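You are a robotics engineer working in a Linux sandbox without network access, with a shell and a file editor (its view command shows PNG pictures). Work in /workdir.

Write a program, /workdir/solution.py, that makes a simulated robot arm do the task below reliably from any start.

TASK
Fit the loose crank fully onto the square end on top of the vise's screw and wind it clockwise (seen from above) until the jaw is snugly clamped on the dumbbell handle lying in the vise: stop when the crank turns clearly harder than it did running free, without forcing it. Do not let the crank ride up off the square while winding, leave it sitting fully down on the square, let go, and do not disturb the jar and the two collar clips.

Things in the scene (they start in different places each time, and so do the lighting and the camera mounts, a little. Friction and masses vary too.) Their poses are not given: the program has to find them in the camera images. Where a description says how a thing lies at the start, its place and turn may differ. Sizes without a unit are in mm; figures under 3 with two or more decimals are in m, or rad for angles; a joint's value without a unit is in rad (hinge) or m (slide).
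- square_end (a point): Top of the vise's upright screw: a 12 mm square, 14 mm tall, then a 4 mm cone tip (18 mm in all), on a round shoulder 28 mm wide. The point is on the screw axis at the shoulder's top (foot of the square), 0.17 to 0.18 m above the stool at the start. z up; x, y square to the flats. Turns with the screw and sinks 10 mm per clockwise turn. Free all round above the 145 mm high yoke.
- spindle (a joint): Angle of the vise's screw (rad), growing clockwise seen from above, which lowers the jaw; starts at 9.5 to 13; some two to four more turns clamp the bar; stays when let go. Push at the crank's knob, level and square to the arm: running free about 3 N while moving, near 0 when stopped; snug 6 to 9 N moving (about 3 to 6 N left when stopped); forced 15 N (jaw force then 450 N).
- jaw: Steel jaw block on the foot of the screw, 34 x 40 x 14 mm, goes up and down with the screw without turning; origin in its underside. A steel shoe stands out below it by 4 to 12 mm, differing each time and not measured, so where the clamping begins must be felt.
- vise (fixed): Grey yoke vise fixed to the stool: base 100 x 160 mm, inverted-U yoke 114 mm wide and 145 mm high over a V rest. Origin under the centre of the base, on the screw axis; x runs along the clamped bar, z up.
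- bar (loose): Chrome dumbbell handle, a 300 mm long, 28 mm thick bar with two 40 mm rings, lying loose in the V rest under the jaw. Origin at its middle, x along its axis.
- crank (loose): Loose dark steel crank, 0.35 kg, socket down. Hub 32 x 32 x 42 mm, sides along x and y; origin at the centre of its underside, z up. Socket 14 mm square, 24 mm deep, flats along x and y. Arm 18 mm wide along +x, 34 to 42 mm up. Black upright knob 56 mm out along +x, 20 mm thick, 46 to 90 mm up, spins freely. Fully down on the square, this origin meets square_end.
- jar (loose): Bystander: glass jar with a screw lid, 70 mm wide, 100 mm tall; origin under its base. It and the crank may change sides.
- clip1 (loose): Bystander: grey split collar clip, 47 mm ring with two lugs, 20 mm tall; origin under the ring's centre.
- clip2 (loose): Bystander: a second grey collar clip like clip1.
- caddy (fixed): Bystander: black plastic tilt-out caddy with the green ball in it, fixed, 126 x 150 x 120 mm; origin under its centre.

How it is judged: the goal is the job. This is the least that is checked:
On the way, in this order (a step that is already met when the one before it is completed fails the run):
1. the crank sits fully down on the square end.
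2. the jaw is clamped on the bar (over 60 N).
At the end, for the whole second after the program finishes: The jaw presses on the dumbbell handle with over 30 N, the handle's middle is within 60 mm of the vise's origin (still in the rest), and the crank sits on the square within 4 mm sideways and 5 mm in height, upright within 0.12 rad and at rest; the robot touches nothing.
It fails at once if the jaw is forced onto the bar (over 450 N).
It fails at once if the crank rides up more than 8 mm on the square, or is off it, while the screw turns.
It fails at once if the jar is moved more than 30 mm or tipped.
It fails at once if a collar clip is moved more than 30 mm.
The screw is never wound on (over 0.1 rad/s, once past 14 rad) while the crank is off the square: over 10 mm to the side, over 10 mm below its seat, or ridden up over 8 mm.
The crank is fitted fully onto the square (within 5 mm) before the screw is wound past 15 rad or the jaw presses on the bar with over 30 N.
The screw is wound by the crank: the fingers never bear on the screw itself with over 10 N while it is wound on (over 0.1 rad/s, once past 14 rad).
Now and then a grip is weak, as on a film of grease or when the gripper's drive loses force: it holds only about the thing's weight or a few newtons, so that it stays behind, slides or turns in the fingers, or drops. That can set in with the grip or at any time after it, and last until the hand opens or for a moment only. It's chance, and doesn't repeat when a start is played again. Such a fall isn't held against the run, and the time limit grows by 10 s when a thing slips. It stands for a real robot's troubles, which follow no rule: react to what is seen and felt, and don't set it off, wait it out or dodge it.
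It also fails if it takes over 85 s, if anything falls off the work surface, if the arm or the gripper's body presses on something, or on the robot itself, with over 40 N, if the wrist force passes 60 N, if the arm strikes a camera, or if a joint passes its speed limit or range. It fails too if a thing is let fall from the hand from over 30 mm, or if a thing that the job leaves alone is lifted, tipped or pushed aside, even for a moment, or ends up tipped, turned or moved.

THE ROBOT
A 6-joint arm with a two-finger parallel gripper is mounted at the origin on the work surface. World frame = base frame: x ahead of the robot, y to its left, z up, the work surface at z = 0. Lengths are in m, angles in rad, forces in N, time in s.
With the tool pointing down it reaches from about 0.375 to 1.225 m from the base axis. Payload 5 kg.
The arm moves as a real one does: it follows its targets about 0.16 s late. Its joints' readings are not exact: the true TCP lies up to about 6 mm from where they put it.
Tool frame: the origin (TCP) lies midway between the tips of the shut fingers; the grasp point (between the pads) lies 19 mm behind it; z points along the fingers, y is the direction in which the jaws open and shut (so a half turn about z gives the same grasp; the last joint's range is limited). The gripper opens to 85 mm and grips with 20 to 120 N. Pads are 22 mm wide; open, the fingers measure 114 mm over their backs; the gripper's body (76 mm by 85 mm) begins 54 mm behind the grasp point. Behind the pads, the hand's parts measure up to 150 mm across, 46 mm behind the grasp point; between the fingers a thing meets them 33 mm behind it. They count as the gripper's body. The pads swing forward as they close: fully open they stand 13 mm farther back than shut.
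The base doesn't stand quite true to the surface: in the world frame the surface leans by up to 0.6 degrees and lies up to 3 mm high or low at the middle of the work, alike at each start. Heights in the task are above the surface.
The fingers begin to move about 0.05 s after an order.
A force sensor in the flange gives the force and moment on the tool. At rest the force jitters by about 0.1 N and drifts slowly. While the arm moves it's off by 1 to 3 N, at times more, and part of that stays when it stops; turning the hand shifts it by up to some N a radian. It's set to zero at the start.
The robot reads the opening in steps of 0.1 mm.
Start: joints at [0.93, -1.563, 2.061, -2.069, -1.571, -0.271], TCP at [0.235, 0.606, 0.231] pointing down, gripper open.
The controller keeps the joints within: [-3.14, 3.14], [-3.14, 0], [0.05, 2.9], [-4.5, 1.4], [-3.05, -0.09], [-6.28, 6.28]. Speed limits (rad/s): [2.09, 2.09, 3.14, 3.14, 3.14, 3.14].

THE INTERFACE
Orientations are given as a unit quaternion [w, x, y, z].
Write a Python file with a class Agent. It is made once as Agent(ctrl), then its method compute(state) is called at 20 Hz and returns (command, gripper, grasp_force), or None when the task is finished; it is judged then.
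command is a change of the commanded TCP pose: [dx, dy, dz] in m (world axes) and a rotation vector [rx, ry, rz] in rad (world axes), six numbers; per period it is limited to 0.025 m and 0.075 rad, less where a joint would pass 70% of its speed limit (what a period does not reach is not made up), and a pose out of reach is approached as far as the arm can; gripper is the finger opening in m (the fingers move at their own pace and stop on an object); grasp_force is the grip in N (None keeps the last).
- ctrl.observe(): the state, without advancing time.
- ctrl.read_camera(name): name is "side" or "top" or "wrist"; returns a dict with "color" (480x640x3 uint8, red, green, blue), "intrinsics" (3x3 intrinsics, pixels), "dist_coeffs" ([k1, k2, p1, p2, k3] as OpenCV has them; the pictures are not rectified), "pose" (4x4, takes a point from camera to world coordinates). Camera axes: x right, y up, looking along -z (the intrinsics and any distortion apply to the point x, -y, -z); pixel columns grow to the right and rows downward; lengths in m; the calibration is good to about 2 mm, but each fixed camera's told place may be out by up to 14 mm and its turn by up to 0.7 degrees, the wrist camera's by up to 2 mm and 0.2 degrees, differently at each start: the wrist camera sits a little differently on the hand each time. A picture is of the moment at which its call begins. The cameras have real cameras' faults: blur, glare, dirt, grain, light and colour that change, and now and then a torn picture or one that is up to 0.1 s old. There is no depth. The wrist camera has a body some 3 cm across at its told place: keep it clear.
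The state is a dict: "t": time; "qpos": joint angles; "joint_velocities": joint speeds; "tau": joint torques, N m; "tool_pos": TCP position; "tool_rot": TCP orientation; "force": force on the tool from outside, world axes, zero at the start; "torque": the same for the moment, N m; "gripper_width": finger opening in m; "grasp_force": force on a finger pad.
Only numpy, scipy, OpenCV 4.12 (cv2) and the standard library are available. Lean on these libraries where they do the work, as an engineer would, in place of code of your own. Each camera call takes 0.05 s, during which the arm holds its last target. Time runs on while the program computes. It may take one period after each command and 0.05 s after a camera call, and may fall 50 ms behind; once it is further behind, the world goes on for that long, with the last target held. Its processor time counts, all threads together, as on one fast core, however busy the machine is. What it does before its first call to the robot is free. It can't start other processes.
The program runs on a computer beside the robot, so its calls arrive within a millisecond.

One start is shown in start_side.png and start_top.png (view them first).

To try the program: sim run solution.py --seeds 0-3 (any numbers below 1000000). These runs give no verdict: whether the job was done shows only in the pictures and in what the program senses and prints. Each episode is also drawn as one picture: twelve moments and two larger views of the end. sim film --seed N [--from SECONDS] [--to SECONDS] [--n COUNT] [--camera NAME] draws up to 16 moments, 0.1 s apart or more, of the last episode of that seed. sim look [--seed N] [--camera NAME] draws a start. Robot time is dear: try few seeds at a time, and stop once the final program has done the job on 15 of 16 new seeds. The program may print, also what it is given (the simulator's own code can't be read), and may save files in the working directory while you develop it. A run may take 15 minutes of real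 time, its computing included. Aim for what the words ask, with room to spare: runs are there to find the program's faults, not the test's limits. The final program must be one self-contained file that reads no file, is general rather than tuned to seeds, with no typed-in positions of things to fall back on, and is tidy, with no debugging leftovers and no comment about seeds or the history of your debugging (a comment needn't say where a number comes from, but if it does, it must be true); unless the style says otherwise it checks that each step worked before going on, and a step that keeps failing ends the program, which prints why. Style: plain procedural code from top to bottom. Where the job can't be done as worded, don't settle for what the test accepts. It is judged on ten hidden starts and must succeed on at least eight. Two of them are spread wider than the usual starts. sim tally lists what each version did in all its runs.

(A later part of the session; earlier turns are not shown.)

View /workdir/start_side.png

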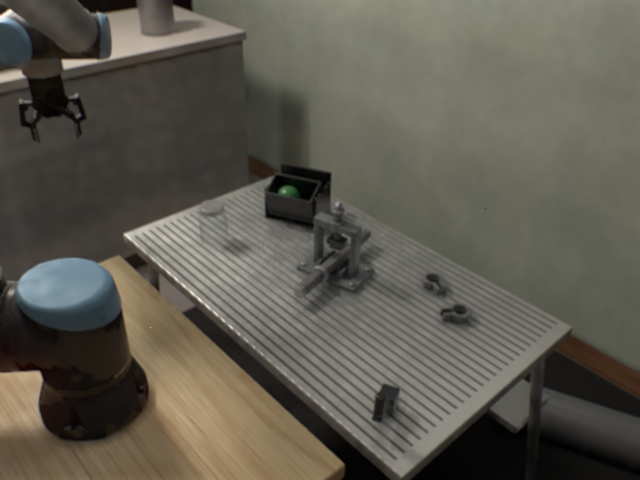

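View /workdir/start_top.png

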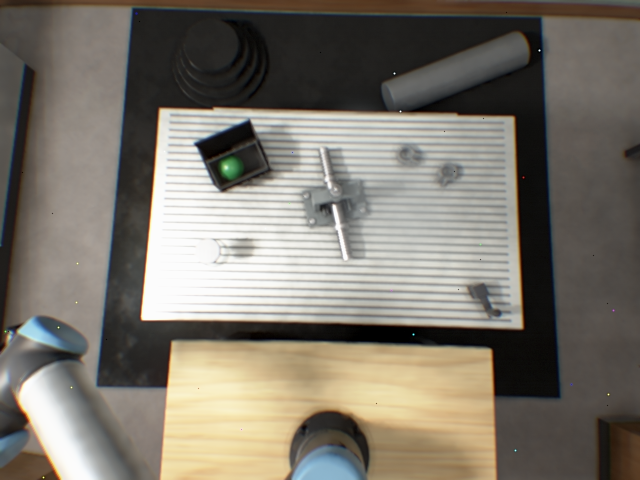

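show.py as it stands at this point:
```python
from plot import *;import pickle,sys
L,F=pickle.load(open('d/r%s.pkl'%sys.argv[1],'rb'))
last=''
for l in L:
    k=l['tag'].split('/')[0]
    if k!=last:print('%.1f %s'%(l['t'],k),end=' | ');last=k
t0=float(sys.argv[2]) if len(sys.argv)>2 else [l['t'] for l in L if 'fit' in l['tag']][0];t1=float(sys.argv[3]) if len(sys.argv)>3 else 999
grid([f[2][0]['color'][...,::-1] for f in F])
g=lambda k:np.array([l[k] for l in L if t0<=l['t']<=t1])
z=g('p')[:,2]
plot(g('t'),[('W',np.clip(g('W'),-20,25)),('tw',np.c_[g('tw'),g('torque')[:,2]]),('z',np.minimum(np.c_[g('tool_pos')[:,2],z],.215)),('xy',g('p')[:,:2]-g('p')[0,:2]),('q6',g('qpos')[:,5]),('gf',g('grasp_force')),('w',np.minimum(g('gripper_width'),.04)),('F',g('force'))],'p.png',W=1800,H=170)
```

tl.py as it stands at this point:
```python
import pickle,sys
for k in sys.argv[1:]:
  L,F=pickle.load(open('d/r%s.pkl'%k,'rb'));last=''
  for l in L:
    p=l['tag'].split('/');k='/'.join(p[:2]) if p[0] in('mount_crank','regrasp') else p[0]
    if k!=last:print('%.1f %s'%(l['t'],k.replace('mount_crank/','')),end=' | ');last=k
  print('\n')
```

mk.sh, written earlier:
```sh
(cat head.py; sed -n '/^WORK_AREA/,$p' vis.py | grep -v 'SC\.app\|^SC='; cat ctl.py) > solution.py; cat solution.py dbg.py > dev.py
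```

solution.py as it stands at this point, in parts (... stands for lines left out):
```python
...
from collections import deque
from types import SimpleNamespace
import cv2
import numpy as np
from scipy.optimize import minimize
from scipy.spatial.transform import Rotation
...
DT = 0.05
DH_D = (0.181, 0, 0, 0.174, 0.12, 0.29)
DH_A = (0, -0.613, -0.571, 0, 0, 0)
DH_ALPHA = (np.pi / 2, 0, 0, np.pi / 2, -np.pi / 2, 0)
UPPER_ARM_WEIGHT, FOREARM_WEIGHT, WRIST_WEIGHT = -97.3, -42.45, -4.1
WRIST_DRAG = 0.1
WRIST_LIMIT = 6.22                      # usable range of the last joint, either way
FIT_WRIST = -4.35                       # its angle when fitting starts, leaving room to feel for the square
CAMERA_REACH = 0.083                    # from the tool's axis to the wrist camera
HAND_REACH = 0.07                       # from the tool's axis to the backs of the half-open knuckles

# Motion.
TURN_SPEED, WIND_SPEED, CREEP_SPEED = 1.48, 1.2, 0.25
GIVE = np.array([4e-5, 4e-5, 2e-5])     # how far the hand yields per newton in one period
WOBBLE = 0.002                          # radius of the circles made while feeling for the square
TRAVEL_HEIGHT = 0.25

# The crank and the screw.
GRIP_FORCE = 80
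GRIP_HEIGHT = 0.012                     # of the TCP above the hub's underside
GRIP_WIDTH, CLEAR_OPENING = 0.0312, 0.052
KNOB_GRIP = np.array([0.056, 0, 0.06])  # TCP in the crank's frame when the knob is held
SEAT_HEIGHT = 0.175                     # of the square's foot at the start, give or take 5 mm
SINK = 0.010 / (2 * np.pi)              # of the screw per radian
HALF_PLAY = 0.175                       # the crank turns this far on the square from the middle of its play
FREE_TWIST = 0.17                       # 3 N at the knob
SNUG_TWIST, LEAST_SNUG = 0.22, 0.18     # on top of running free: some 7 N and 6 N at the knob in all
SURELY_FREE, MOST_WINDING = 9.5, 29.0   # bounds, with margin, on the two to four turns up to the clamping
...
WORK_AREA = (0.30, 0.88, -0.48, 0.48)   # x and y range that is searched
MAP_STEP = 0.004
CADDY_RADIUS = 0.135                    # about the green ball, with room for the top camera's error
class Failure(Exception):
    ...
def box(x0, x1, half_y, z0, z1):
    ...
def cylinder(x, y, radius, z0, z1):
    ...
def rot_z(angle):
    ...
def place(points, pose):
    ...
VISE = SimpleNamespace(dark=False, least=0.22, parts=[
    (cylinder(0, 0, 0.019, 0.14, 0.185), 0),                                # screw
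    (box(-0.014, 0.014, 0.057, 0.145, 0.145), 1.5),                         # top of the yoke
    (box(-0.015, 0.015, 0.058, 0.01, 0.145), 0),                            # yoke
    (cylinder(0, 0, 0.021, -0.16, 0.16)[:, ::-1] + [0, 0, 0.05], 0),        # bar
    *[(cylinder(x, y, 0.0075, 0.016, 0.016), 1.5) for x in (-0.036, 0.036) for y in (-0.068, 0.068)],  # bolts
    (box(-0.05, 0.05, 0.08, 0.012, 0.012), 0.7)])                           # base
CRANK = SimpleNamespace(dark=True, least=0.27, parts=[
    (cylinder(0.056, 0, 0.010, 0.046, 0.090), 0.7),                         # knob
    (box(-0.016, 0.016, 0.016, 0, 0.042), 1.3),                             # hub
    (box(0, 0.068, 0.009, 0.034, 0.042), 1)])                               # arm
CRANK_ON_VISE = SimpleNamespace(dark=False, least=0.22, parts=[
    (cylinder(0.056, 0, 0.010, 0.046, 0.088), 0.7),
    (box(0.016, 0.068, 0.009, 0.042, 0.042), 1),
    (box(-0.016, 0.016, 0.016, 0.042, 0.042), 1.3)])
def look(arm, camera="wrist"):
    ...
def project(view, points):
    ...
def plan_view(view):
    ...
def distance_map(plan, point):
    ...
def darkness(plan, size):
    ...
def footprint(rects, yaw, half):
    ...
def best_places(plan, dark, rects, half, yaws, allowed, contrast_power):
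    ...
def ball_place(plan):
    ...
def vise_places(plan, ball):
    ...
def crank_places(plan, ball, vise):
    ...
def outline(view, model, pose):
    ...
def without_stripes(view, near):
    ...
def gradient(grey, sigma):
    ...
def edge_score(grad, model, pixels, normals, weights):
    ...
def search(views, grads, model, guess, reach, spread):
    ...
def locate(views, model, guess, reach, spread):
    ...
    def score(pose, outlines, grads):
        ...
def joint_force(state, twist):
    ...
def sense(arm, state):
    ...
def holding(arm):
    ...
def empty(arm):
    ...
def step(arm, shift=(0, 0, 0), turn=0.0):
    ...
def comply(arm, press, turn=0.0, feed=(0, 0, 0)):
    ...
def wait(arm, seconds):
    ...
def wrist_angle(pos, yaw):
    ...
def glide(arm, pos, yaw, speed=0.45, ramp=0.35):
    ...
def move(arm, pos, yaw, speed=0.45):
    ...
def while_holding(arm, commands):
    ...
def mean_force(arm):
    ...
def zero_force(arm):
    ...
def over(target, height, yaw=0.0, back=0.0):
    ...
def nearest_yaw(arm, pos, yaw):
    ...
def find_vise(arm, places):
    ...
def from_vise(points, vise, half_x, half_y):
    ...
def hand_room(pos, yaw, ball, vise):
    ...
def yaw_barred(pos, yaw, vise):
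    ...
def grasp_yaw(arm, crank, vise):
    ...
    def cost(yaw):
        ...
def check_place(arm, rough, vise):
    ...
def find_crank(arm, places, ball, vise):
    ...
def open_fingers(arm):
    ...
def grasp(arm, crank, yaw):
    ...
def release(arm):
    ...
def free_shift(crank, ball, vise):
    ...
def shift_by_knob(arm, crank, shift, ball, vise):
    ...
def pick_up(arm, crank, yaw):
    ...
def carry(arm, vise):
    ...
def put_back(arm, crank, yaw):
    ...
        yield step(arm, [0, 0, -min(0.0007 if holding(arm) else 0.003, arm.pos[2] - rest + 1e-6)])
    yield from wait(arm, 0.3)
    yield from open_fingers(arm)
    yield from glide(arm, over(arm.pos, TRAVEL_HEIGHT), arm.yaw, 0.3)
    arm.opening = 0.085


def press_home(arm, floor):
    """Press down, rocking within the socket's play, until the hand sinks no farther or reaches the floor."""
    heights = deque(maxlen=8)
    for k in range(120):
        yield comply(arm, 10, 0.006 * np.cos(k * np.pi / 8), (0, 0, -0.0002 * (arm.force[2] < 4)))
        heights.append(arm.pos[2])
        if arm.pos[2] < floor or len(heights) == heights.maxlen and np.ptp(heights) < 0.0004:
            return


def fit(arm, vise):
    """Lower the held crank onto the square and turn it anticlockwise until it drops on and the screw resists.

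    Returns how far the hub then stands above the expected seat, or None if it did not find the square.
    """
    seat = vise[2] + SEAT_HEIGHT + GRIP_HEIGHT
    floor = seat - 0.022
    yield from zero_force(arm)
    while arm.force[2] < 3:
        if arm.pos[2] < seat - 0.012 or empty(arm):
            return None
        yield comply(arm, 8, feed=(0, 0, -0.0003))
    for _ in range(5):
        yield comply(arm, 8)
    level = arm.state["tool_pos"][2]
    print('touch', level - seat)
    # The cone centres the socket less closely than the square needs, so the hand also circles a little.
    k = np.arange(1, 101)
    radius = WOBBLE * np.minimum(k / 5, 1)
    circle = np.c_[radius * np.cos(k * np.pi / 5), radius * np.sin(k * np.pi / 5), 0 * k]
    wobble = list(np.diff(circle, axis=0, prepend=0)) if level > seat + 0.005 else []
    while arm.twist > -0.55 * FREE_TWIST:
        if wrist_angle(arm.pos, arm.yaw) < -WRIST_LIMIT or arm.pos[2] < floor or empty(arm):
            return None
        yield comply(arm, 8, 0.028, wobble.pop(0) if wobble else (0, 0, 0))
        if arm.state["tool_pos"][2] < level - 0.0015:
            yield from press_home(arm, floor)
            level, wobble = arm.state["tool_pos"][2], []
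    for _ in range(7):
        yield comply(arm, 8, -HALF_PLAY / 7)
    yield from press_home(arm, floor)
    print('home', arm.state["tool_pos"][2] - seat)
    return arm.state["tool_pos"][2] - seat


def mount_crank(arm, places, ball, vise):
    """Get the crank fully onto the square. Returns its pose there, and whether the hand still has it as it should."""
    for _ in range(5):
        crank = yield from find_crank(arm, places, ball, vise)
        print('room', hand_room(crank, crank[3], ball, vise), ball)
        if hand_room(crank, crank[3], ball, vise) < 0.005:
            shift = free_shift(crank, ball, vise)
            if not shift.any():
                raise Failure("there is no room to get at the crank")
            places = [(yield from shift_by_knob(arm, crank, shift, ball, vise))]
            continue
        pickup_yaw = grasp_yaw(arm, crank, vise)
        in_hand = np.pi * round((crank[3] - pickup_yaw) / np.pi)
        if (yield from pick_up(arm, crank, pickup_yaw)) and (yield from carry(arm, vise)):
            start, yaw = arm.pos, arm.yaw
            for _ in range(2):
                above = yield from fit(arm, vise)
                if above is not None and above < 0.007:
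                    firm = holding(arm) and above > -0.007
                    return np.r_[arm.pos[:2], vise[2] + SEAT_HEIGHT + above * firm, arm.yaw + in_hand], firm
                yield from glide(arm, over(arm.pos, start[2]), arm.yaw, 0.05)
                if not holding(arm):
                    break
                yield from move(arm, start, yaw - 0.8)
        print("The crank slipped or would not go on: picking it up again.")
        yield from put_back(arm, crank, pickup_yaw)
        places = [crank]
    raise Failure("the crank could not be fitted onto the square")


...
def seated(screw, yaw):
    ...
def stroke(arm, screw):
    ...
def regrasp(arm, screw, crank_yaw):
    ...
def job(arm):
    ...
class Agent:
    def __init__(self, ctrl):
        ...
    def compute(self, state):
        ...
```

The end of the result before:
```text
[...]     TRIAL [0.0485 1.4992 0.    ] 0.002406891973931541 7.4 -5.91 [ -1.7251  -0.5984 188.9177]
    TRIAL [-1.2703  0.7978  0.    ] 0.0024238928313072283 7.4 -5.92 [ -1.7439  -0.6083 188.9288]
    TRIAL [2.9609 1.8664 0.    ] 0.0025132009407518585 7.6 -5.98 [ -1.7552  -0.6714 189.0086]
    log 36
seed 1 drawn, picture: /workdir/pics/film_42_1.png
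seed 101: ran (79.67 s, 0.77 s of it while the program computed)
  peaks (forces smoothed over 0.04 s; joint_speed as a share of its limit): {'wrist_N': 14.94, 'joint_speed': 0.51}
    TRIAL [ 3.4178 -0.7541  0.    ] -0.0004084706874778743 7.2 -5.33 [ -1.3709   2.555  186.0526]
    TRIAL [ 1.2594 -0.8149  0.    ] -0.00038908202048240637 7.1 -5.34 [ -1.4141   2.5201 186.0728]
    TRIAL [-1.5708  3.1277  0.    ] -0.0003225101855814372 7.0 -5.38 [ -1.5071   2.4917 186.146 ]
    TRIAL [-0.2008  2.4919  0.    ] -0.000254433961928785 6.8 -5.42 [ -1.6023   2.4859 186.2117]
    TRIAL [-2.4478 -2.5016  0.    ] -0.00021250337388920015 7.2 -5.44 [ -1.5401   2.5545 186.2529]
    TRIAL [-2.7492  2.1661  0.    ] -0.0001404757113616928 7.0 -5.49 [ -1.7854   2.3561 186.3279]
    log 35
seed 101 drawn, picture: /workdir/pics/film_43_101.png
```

```bash
cd /workdir; python3 - <<'E'
import pickle,numpy as np
L,F=pickle.load(open('d/r36.pkl','rb'));last=0;st=[]
for l in L:
    f=l['tag'].startswith('fit')
    if f and not last: st.append(l['t'])
    last=f
print(st);import os;os.system('python3 show.py 36 %f %f'%(st[2],st[4]))
E
```

View /workdir/p.png

```text
0.0 find_vise | 5.4 mount_crank | 20.5 glide | 21.1 move | 22.1 fit | 27.4 glide | 28.1 move | 28.9 fit | 34.5 glide | 35.1 move | 36.0 fit | 43.6 glide | 44.3 move | 46.2 fit | 51.0 glide | 51.5 move | 52.4 fit | 59.8 glide | 60.4 move | 62.2 fit | 69.6 glide | 70.2 move | 72.2 fit | 79.8  | [22.1, 28.95, 35.95, 46.25, 52.35, 62.2, 72.15]
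```

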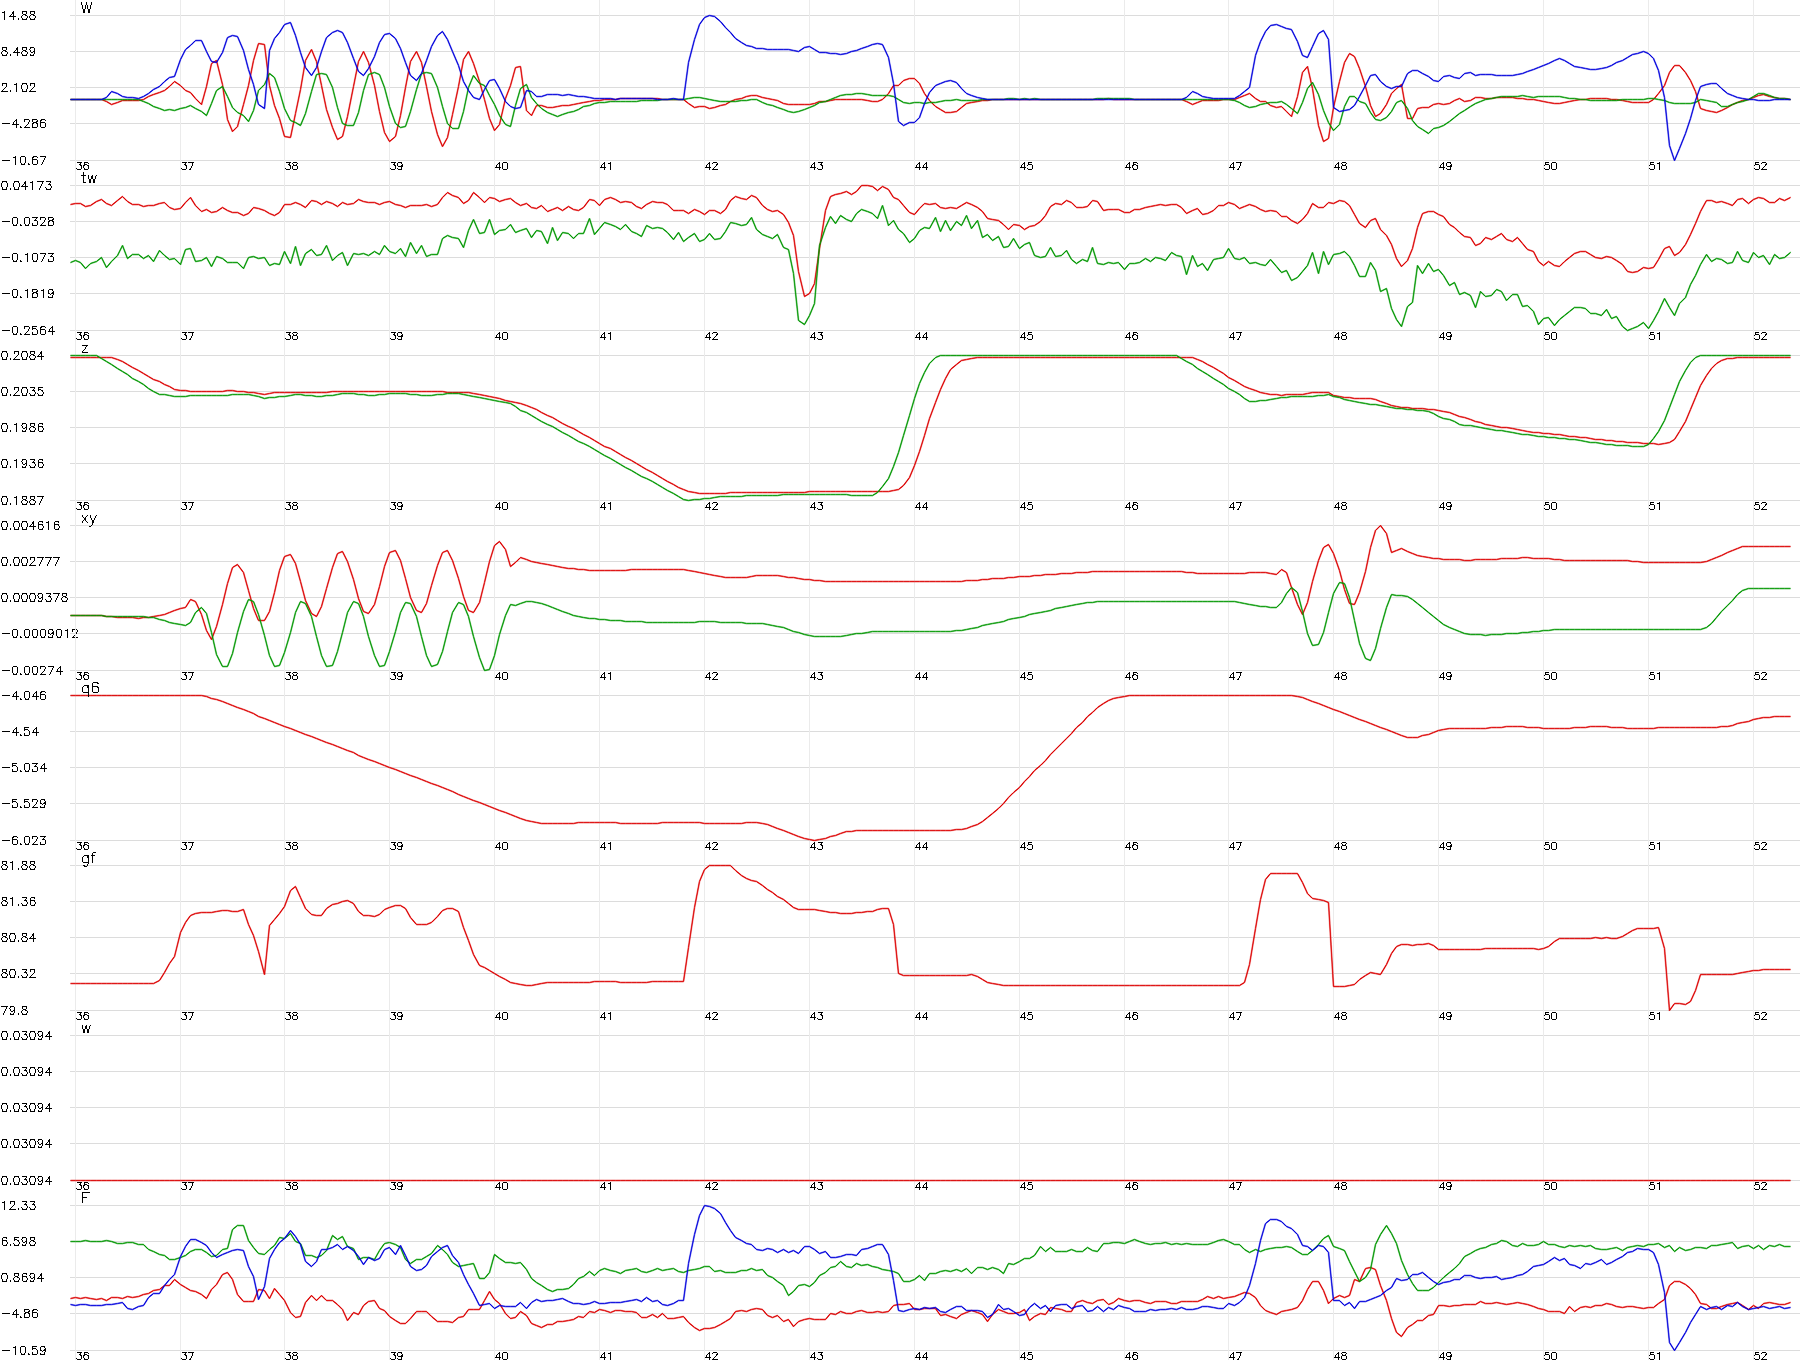

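```bash
cd /workdir; python3 - <<'E'
s=open('solution.py').read()
def R(a,b,n=1):
    global s
    assert s.count(a)>=1,a
    s=s.replace(a,b)
a=s.index("def press_home(");b=s.index("def fit(")
s=s[:a]+'''def press_home(arm, floor):
    """Press down, turning out of any bind, until the hand sinks no farther or reaches the floor."""
    heights = deque(maxlen=8)
    for _ in range(120):
        unbind = 0.15 * (arm.twist - np.clip(arm.twist, -0.04, 0.04))
        yield comply(arm, 10, unbind, (0, 0, -0.0002 * (arm.force[2] < 4)))
        heights.append(arm.pos[2])
        if arm.pos[2] < floor or len(heights) == heights.maxlen and np.ptp(heights) < 0.0004 and arm.force[2] > 8:
            return


'''+s[b:]
R('''    for _ in range(7):
        yield comply(arm, 8, -HALF_PLAY / 7)
''','''    for _ in range(7):
        yield comply(arm, 8, -(HALF_PLAY + LAG * FEEL_SPEED) / 7)
''')
R("0.028, wobble","FEEL_SPEED * DT, wobble")
R("TURN_SPEED, WIND_SPEED, CREEP_SPEED = 1.48, 1.2, 0.25","TURN_SPEED, WIND_SPEED, FEEL_SPEED, CREEP_SPEED = 1.48, 1.2, 0.56, 0.25")
R("DT = 0.05\n","DT, LAG = 0.05, 0.2                     # control period; seconds by which the arm trails its commands\n")
R('''    level = arm.state["tool_pos"][2]
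    print('touch\'''','''    touch = level = arm.state["tool_pos"][2]
    print('touch\'''')
R('''    return arm.state["tool_pos"][2] - seat
''','''    level = arm.state["tool_pos"][2]
    full_drop = touch < seat + 0.009 or touch - level > 0.011
    return level - seat if full_drop and level < seat + 0.007 else None
''')
R("or None if it did not find the square.","or None if it is not fully on the square.")
R("if above is not None and above < 0.007:","if above is not None:")
open('solution.py','w').write(s)
E
sh mk.sh; sim run dev.py --seeds 103-110 > o.txt; grep -vE 'drawn|near|onvise' o.txt
```

```text
seed 103: ran (63.27 s, 0.82 s of it while the program computed)
  peaks (forces smoothed over 0.04 s; joint_speed as a share of its limit): {'wrist_N': 16.06, 'joint_speed': 0.47}
  printed:
    vise 0.3730691075325012 [ 0.5803 -0.0828 -0.0021  0.2146]
    vise 0.3636687 [ 0.5817 -0.0798 -0.0025  0.2038]
    far 0.6715884804725647 [ 0.5874 -0.3088 -0.0023 -2.4425]
    room 0.11718115875775105 [0.632 0.172 0.035]
    weight 2.8892116169021484
    touch 0.016726189143210474
    home 0.003255687987920808
    limit free 0.158 end 0.118 wound 11.32 off 0.0006 [ 0.5791 -0.0818  0.1702] 0.031069999999999997 80.10657131206244
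    limit free 0.156 end 0.166 wound 20.88 off 0.0005 [ 0.5793 -0.0814  0.1551] 0.031069999999999997 80.09994158550398
    snug free 0.157 end 0.415 wound 21.45 off 0.0008 [ 0.5784 -0.0814  0.155 ] 0.031069999999999997 80.44910154305398
    Clamped after 3.4 turns: 0.42 N m against 0.16 running free.
    log 40
seed 104: ran (49.04 s, 0.79 s of it while the program computed)
  peaks (forces smoothed over 0.04 s; joint_speed as a share of its limit): {'wrist_N': 17.69, 'joint_speed': 0.5}
  printed:
    vise 0.47851887345314026 [ 0.5554 -0.0316 -0.0022 -0.2373]
    vise 0.4176868498325348 [ 0.5598 -0.0304  0.0021 -0.2273]
    far 0.6345869302749634 [ 0.4914 -0.2971 -0.      1.5177]
    room 0.2080787724961187 [0.616 0.18  0.035]
    weight 3.5946247873030557
    touch 0.015050300718925907
    home 0.0015890410577764358
    limit free 0.161 end 0.168 wound 10.98 off 0.0006 [ 0.5567 -0.0314  0.1713] 0.03094 80.20842480585088
    snug free 0.159 end 0.407 wound 16.51 off 0.0005 [ 0.5564 -0.031   0.1628] 0.03094 80.10495586786419
    Clamped after 2.6 turns: 0.41 N m against 0.16 running free.
    log 37
seed 105: ran (61.24 s, 1.09 s of it while the program computed)
  peaks (forces smoothed over 0.04 s; joint_speed as a share of its limit): {'wrist_N': 14.65, 'joint_speed': 0.49}
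  printed:
    vise 0.34232178 [ 0.5267  0.0884 -0.0018 -0.0197]
    vise 0.3615151 [ 0.5282  0.0878 -0.0007 -0.0086]
    far 0.5454082489013672 [ 0.5286  0.2715 -0.0013  0.969 ]
    room -0.017207457857679756 [0.692 0.284 0.035]
    far 0.5233007669448853 [ 0.4953  0.2533 -0.0013  0.9761]
    room 0.0202031118812368 [0.692 0.284 0.035]
    weight 3.4413048242183195
    touch 0.01413561359277865
    home 0.0006552915711101337
    limit free 0.167 end 0.177 wound 11.37 off 0.0007 [0.5236 0.087  0.1688] 0.031069999999999997 80.2718925056979
    snug free 0.162 end 0.382 wound 18.55 off 0.0005 [0.5255 0.0871 0.1574] 0.031069999999999997 79.85984461382031
    Clamped after 3.0 turns: 0.38 N m against 0.16 running free.
    log 39
seed 106: ran (54.86 s, 1.16 s of it while the program computed)
  peaks (forces smoothed over 0.04 s; joint_speed as a share of its limit): {'wrist_N': 15.76, 'joint_speed': 0.47}
  printed:
    vise 0.31545037 [ 0.6842 -0.1073 -0.0006 -0.0243]
    vise 0.47013798 [ 0.6878 -0.1072 -0.0017 -0.0277]
    far 0.21376369893550873 [ 0.7547  0.1397 -0.0011  5.0792]
    far 0.4750173091888428 [ 0.4555  0.4263 -0.0011  2.9001]
    room 0.12115768233678226 [0.66  0.232 0.035]
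    The crank did not come up properly. 0.03172 21.903521209023893
    weight 3.01585562357398
    touch 0.013180457562337294
    home -0.00033119831873715255
    limit free 0.164 end 0.148 wound 11.35 off 0.0005 [ 0.6834 -0.1075  0.1676] 0.031069999999999997 80.03095064777881
    snug free 0.164 end 0.394 wound 15.78 off 0.0006 [ 0.6845 -0.1076  0.1608] 0.031069999999999997 80.00127095729113
    Clamped after 2.5 turns: 0.39 N m against 0.16 running free.
    log 38
seed 107: ran (56.43 s, 0.82 s of it while the program computed)
  peaks (forces smoothed over 0.04 s; joint_speed as a share of its limit): {'wrist_N': 13.61, 'joint_speed': 0.47}
  printed:
    vise 0.3412903 [ 0.6029 -0.0794  0.0011  0.1502]
    vise 0.38637593 [ 0.6064 -0.0812  0.0019  0.1316]
    far 0.684192955493927 [ 0.5478 -0.2978  0.0015  2.6371]
    room 0.09589038965336906 [0.712 0.176 0.035]
    weight 3.4290509516263934
    touch 0.016566026996933686
    home 0.003275966827060578
    limit free 0.165 end 0.129 wound 11.24 off 0.0006 [ 0.603  -0.0796  0.1745] 0.03094 80.27050210861489
    snug free 0.161 end 0.415 wound 20.11 off 0.0006 [ 0.6035 -0.0799  0.1606] 0.03094 80.2150784432888
    Clamped after 3.2 turns: 0.41 N m against 0.16 running free.
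    log 42
seed 108: ran (49.99 s, 0.84 s of it while the program computed)
  peaks (forces smoothed over 0.04 s; joint_speed as a share of its limit): {'wrist_N': 14.76, 'joint_speed': 0.47}
  printed:
    vise 0.39014956 [ 0.5916 -0.0018 -0.0004 -0.0823]
    vise 0.45755914 [ 0.5953  0.0008 -0.0012 -0.0858]
    far 0.5839245319366455 [ 0.5169 -0.3297 -0.0008  2.6748]
    room 0.21029128215578383 [0.692 0.276 0.035]
    weight 3.1433924532434414
    touch 0.012656729796490795
    home -0.0006755132248495443
    limit free 0.161 end 0.167 wound 11.13 off 0.0006 [ 0.5913 -0.0007  0.1681] 0.03094 80.01964839175344
    snug free 0.161 end 0.416 wound 15.90 off -0.0003 [ 0.5918 -0.0005  0.1594] 0.03094 83.68508558836766
    Clamped after 2.5 turns: 0.42 N m against 0.16 running free.
    log 41
seed 109: ran (55.85 s, 1.1 s of it while the program computed)
  peaks (forces smoothed over 0.04 s; joint_speed as a share of its limit): {'wrist_N': 16.46, 'joint_speed': 0.48}
  printed:
    vise 0.44619372 [ 0.4882  0.0583  0.     -0.1067]
    vise 0.40358788 [ 0.4864  0.0576 -0.0014 -0.1096]
    far 0.6722232699394226 [ 0.4726  0.2325 -0.0007  0.8246]
    room 0.0033813316250997094 [0.608 0.296 0.035]
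    far 0.603130042552948 [ 0.4661  0.2191 -0.0007  0.8227]
    room 0.024299457468933194 [0.608 0.296 0.035]
    weight 3.622016910894882
    touch 0.0110384478698477
    home -0.0021988019988989638
    limit free 0.161 end 0.143 wound 11.01 off 0.0007 [0.4851 0.0577 0.1669] 0.031069999999999997 80.43514566728845
    snug free 0.159 end 0.390 wound 15.06 off 0.0006 [0.4861 0.0573 0.1607] 0.031069999999999997 80.22342993330312
    Clamped after 2.4 turns: 0.39 N m against 0.16 running free.
    log 43
seed 110: ran (74.37 s, 1.42 s of it while the program computed)
  peaks (forces smoothed over 0.04 s; joint_speed as a share of its limit): {'wrist_N': 44.41, 'joint_speed': 0.49}
  printed:
    vise 0.4476028382778168 [ 0.5363  0.0523 -0.0014  0.0011]
    vise 0.32959467 [ 0.5398  0.0542 -0.0002  0.0001]
    far 0.5554666519165039 [ 0.5557  0.2209 -0.0008 -0.5975]
    room -0.04811056858206089 [0.676 0.248 0.035]
    far 0.5555400252342224 [ 0.4816  0.2388 -0.0008 -0.5706]
    room 0.030083506448897263 [0.676 0.248 0.035]
    weight 3.7101623896082505
    The crank slipped or would not go on: picking it up again.
    far 0.5914928913116455 [ 0.4825  0.2402 -0.0008 -0.5807]
    room 0.027721223020356595 [0.676 0.248 0.035]
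    weight 3.734268952223594
    touch 0.0119500026999792
    home -0.0015105087673716044
    limit free 0.171 end 0.114 wound 11.54 off 0.0006 [0.5344 0.054  0.1665] 0.031069999999999997 80.26067282538861
    slips free 0.171 end -0.009 wound 11.54 off 0.0000 [0.5371 0.0531 0.1582] 0.03172 27.407112512737513
    snug free 0.168 end 0.428 wound 15.58 off 0.0009 [0.5371 0.0531 0.1607] 0.031069999999999997 80.15641020610929
    Clamped after 2.5 turns: 0.43 N m against 0.17 running free.
    log 44
8 run
```

```bash
cd /workdir; python3 tl.py 44; python3 - <<'E'
import pickle,numpy as np
np.set_printoptions(precision=3,suppress=True,linewidth=150)
L,F=pickle.load(open('d/r44.pkl','rb'))
T=[l['t'] for l in L if 'put_back' in l['tag']]
for l in L:
    if T[0]-.3<l['t']<T[-1]-.8: print('%.2f'%l['t'],l['tool_pos'],'%.4f w %.4f gf %.1f'%(l['p'][2],l['gripper_width'],l['grasp_force']),l['force'].round(1),l['tag'])
i=np.argmax([np.linalg.norm(l['force']) for l in L]);print(L[i]['t'],L[i]['tag'],L[i]['force'])
E
```

```text
0.0 find_vise | 5.5 find_crank | 8.4 shift_by_knob | 15.9 find_crank | 18.5 pick_up | 21.4 carry | 22.1 put_back | 26.9 find_crank | 28.9 pick_up | 31.9 carry | 35.2 fit | 42.9 stroke | 52.2 regrasp/release | 53.2 regrasp/move | 60.3 regrasp/grasp | 62.2 regrasp/press_home | 63.3 stroke | 64.2 grasp | 65.8 press_home | 66.3 stroke | 71.2 release | 72.2 move | 72.9  | 

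21.82 [0.48  0.239 0.052] 0.1060 w 0.0311 gf 79.3 [ 0.2  3.9 -4.7] mount_crank/carry/while_holding
21.87 [0.48  0.239 0.064] 0.1204 w 0.0311 gf 79.3 [-0.   5.1 -5.9] mount_crank/carry/while_holding
21.92 [0.48  0.239 0.077] 0.1349 w 0.0311 gf 79.3 [ 0.7  4.9 -4.5] mount_crank/carry/while_holding
21.97 [0.481 0.239 0.091] 0.1494 w 0.0311 gf 79.3 [ 1.   4.4 -4.8] mount_crank/carry/while_holding
22.02 [0.481 0.239 0.105] 0.1638 w 0.0311 gf 79.9 [ 0.3  4.1 -4.5] mount_crank/carry/while_holding
22.07 [0.481 0.239 0.119] 0.1617 w 0.0315 gf 43.8 [-0.7  3.9 -4.7] mount_crank/put_back/glide
22.12 [0.481 0.239 0.134] 0.1575 w 0.0316 gf 30.6 [ 0.7  3.1 -2.5] mount_crank/put_back/glide
22.17 [0.481 0.239 0.146] 0.1512 w 0.0308 gf 85.5 [ 1.8  3.8 -0.4] mount_crank/put_back/glide
22.22 [0.481 0.239 0.153] 0.1428 w 0.0308 gf 85.5 [1.4 3.8 0.2] mount_crank/put_back/glide
22.27 [0.481 0.239 0.155] 0.1323 w 0.0308 gf 85.5 [ 0.3  4.8 -0.3] mount_crank/put_back/glide
22.32 [0.481 0.239 0.153] 0.1197 w 0.0308 gf 85.5 [ 0.8  4.3 -0.7] mount_crank/put_back/glide
22.37 [0.481 0.239 0.148] 0.1050 w 0.0308 gf 85.5 [ 0.1  4.1 -1.2] mount_crank/put_back/glide
22.42 [0.481 0.239 0.14 ] 0.0903 w 0.0308 gf 85.5 [-0.1  4.  -0.9] mount_crank/put_back/glide
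22.47 [0.481 0.239 0.13 ] 0.0777 w 0.0308 gf 85.5 [ 0.7  4.9 -2.1] mount_crank/put_back/glide
22.52 [0.481 0.239 0.117] 0.0672 w 0.0308 gf 85.5 [-1.1  5.  -2.4] mount_crank/put_back/glide
22.57 [0.481 0.239 0.104] 0.0588 w 0.0308 gf 85.5 [-0.8  4.8 -4.9] mount_crank/put_back/glide
22.62 [0.481 0.239 0.091] 0.0525 w 0.0308 gf 85.5 [-1.6  4.5 -3.1] mount_crank/put_back/glide
22.67 [0.48  0.239 0.08 ] 0.0483 w 0.0308 gf 85.5 [ 0.3  4.9 -4.2] mount_crank/put_back/glide
22.72 [0.48  0.239 0.069] 0.0462 w 0.0308 gf 85.5 [ 0.4  4.1 -5. ] mount_crank/put_back/glide
22.77 [0.48  0.239 0.061] 0.0455 w 0.0308 gf 85.5 [ 1.3  3.9 -6.5] mount_crank/put_back
22.82 [0.48  0.239 0.055] 0.0448 w 0.0308 gf 85.5 [ 0.8  4.2 -4.5] mount_crank/put_back
22.87 [0.48  0.239 0.051] 0.0441 w 0.0308 gf 85.5 [ 0.6  4.4 -4.4] mount_crank/put_back
22.92 [0.48  0.239 0.048] 0.0434 w 0.0308 gf 85.5 [ 0.3  4.1 -4.6] mount_crank/put_back
22.97 [0.48  0.239 0.046] 0.0427 w 0.0308 gf 85.5 [ 0.2  4.1 -3.9] mount_crank/put_back
23.02 [0.48  0.239 0.045] 0.0420 w 0.0308 gf 85.5 [ 0.1  4.2 -3.1] mount_crank/put_back
23.07 [0.48  0.239 0.044] 0.0413 w 0.0308 gf 85.5 [ 0.2  3.4 -3. ] mount_crank/put_back
23.12 [0.48  0.239 0.043] 0.0406 w 0.0308 gf 85.5 [ 0.4  3.6 -3.1] mount_crank/put_back
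23.17 [0.48  0.239 0.043] 0.0399 w 0.0308 gf 85.5 [ 0.2  3.8 -3.2] mount_crank/put_back
23.22 [0.48  0.239 0.042] 0.0392 w 0.0308 gf 85.5 [ 0.   3.9 -3.2] mount_crank/put_back
23.27 [0.48  0.239 0.041] 0.0385 w 0.0308 gf 85.5 [-0.1  3.9 -3.1] mount_crank/put_back
23.32 [0.48  0.239 0.04 ] 0.0378 w 0.0308 gf 85.5 [ 0.6  3.9 -3.2] mount_crank/put_back
23.37 [0.48  0.239 0.04 ] 0.0371 w 0.0308 gf 85.5 [ 0.6  4.2 -2.9] mount_crank/put_back
23.42 [0.48  0.239 0.039] 0.0364 w 0.0308 gf 85.5 [ 0.3  4.5 -3.3] mount_crank/put_back
23.47 [0.48  0.239 0.038] 0.0357 w 0.0308 gf 85.5 [ 0.1  4.4 -3.1] mount_crank/put_back
23.52 [0.48  0.239 0.038] 0.0350 w 0.0308 gf 85.5 [ 0.1  4.5 -2.7] mount_crank/put_back
23.57 [0.48  0.239 0.037] 0.0343 w 0.0308 gf 85.5 [ 0.8  4.5 -2.9] mount_crank/put_back
23.62 [0.48  0.239 0.036] 0.0336 w 0.0308 gf 85.5 [ 0.9  4.3 -3.1] mount_crank/put_back
23.67 [0.48  0.239 0.035] 0.0329 w 0.0308 gf 85.5 [ 0.4  5.  -2.7] mount_crank/put_back
23.72 [0.48  0.239 0.035] 0.0322 w 0.0308 gf 85.5 [ 0.5  4.  -3.2] mount_crank/put_back
23.77 [0.48  0.239 0.034] 0.0315 w 0.0308 gf 85.5 [ 0.5  4.4 -2.7] mount_crank/put_back
23.82 [0.48  0.239 0.033] 0.0308 w 0.0308 gf 85.5 [ 0.7  4.5 -2.9] mount_crank/put_back
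23.87 [0.48  0.239 0.033] 0.0301 w 0.0308 gf 85.5 [ 0.5  4.3 -3. ] mount_crank/put_back
23.92 [0.48  0.239 0.032] 0.0294 w 0.0308 gf 85.5 [ 0.7  4.3 -3.2] mount_crank/put_back
23.97 [0.48  0.239 0.031] 0.0287 w 0.0308 gf 85.5 [ 0.6  4.6 -3.3] mount_crank/put_back
24.02 [0.48  0.239 0.031] 0.0280 w 0.0308 gf 85.5 [ 0.5  4.7 -3.6] mount_crank/put_back
24.07 [0.48  0.239 0.03 ] 0.0273 w 0.0308 gf 85.5 [ 0.4  4.7 -4.1] mount_crank/put_back
24.12 [0.48  0.239 0.029] 0.0266 w 0.0308 gf 85.5 [ 0.3  4.4 -3.9] mount_crank/put_back
24.17 [0.48  0.239 0.028] 0.0259 w 0.0308 gf 85.5 [ 0.7  4.4 -3.6] mount_crank/put_back
24.22 [0.48  0.239 0.028] 0.0252 w 0.0308 gf 85.5 [ 0.2  4.1 -3.9] mount_crank/put_back
24.27 [0.48  0.239 0.027] 0.0245 w 0.0308 gf 85.5 [ 0.3  3.5 -3.7] mount_crank/put_back
24.32 [0.48  0.239 0.026] 0.0238 w 0.0308 gf 85.5 [ 0.4  3.9 -3.5] mount_crank/put_back
24.37 [0.48  0.239 0.026] 0.0231 w 0.0308 gf 85.5 [ 0.5  4.3 -3.5] mount_crank/put_back
24.42 [0.48  0.239 0.025] 0.0224 w 0.0308 gf 85.5 [ 0.4  4.  -2.9] mount_crank/put_back
24.47 [0.48  0.239 0.024] 0.0217 w 0.0308 gf 85.5 [ 0.3  4.4 -3. ] mount_crank/put_back
24.52 [0.48  0.239 0.024] 0.0210 w 0.0308 gf 85.5 [ 0.5  4.9 -3.3] mount_crank/put_back
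24.57 [0.48  0.239 0.023] 0.0203 w 0.0308 gf 85.5 [ 0.6  4.7 -2.7] mount_crank/put_back
24.62 [0.48  0.239 0.022] 0.0196 w 0.0308 gf 85.5 [ 0.4  4.3 -2.8] mount_crank/put_back
24.67 [0.48  0.239 0.021] 0.0189 w 0.0308 gf 85.5 [ 0.3  4.  -3.2] mount_crank/put_back
24.72 [0.48  0.239 0.021] 0.0182 w 0.0308 gf 85.5 [ 0.5  3.9 -3.3] mount_crank/put_back
24.77 [0.48  0.239 0.02 ] 0.0175 w 0.0308 gf 85.5 [ 0.   4.2 -3. ] mount_crank/put_back
24.82 [0.48  0.239 0.019] 0.0168 w 0.0308 gf 85.5 [-0.2  4.1 -3.2] mount_crank/put_back
24.87 [0.48  0.239 0.019] 0.0161 w 0.0308 gf 85.5 [ 0.5  4.3 -3.2] mount_crank/put_back
24.92 [0.48  0.239 0.018] 0.0154 w 0.0308 gf 85.5 [ 0.3  3.9 -3. ] mount_crank/put_back
24.97 [0.48  0.239 0.017] 0.0147 w 0.0308 gf 85.5 [ 0.1  4.  -2.8] mount_crank/put_back
25.02 [0.48  0.239 0.017] 0.0140 w 0.0308 gf 85.5 [-0.4  4.2 -3.3] mount_crank/put_back
25.07 [0.48  0.239 0.016] 0.0133 w 0.0308 gf 85.5 [-0.3  4.1 -3.4] mount_crank/put_back
25.12 [0.48  0.239 0.015] 0.0126 w 0.0308 gf 85.5 [-0.2  4.6 -3.1] mount_crank/put_back
25.17 [0.48  0.239 0.014] 0.0119 w 0.0308 gf 85.5 [ 0.8  3.8 -3.3] mount_crank/put_back
25.22 [0.48  0.239 0.014] 0.0119 w 0.0309 gf 88.2 [-3.3  4.3 16.7] mount_crank/put_back/wait
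25.27 [0.481 0.239 0.014] 0.0119 w 0.0309 gf 89.7 [-4.8  4.2 27.7] mount_crank/put_back/wait
25.32 [0.482 0.239 0.014] 0.0119 w 0.0309 gf 90.7 [-6.4  3.8 36.4] mount_crank/put_back/wait
25.37 [0.482 0.239 0.014] 0.0119 w 0.0309 gf 91.1 [-7.4  4.2 40.4] mount_crank/put_back/wait
25.42 [0.482 0.24  0.014] 0.0119 w 0.0309 gf 91.3 [-8.2  3.9 42.4] mount_crank/put_back/wait
25.47 [0.482 0.24  0.014] 0.0119 w 0.0309 gf 91.3 [-8.2  4.3 43.1] mount_crank/put_back/wait
25.52 [0.482 0.24  0.014] 0.0119 w 0.0309 gf 91.4 [-8.4  3.9 43.3] mount_crank/put_back/open_fingers/wait
25.57 [0.482 0.24  0.014] 0.0119 w 0.0309 gf 91.5 [-9.2  3.7 44.5] mount_crank/put_back/open_fingers/wait
25.62 [0.481 0.239 0.013] 0.0119 w 0.0368 gf 0.0 [0.3 4.3 0. ] mount_crank/put_back/open_fingers/wait
25.67 [0.481 0.239 0.012] 0.0119 w 0.0442 gf 0.0 [ 0.3  4.1 -0.2] mount_crank/put_back/open_fingers/wait
25.72 [0.48  0.239 0.012] 0.0119 w 0.0511 gf 0.0 [0.2 4.2 0.1] mount_crank/put_back/open_fingers/wait
25.77 [0.48  0.239 0.012] 0.0119 w 0.0520 gf 0.0 [0.6 3.9 0. ] mount_crank/put_back/open_fingers/wait
25.82 [0.48  0.239 0.012] 0.0140 w 0.0520 gf 0.0 [0.6 4.5 0.1] mount_crank/put_back/glide
25.87 [0.48  0.239 0.012] 0.0182 w 0.0520 gf 0.0 [0.6 4.  0.3] mount_crank/put_back/glide
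25.92 [0.48  0.239 0.012] 0.0246 w 0.0520 gf 0.0 [ 0.1  4.3 -0.1] mount_crank/put_back/glide
25.97 [0.48  0.239 0.013] 0.0331 w 0.0520 gf 0.0 [ 0.1  4.6 -1.1] mount_crank/put_back/glide
26.02 [0.48  0.239 0.016] 0.0438 w 0.0520 gf 0.0 [-0.6  4.  -0.4] mount_crank/put_back/glide
25.5667 mount_crank/put_back/open_fingers/wait [-9.229  3.724 44.549]
```

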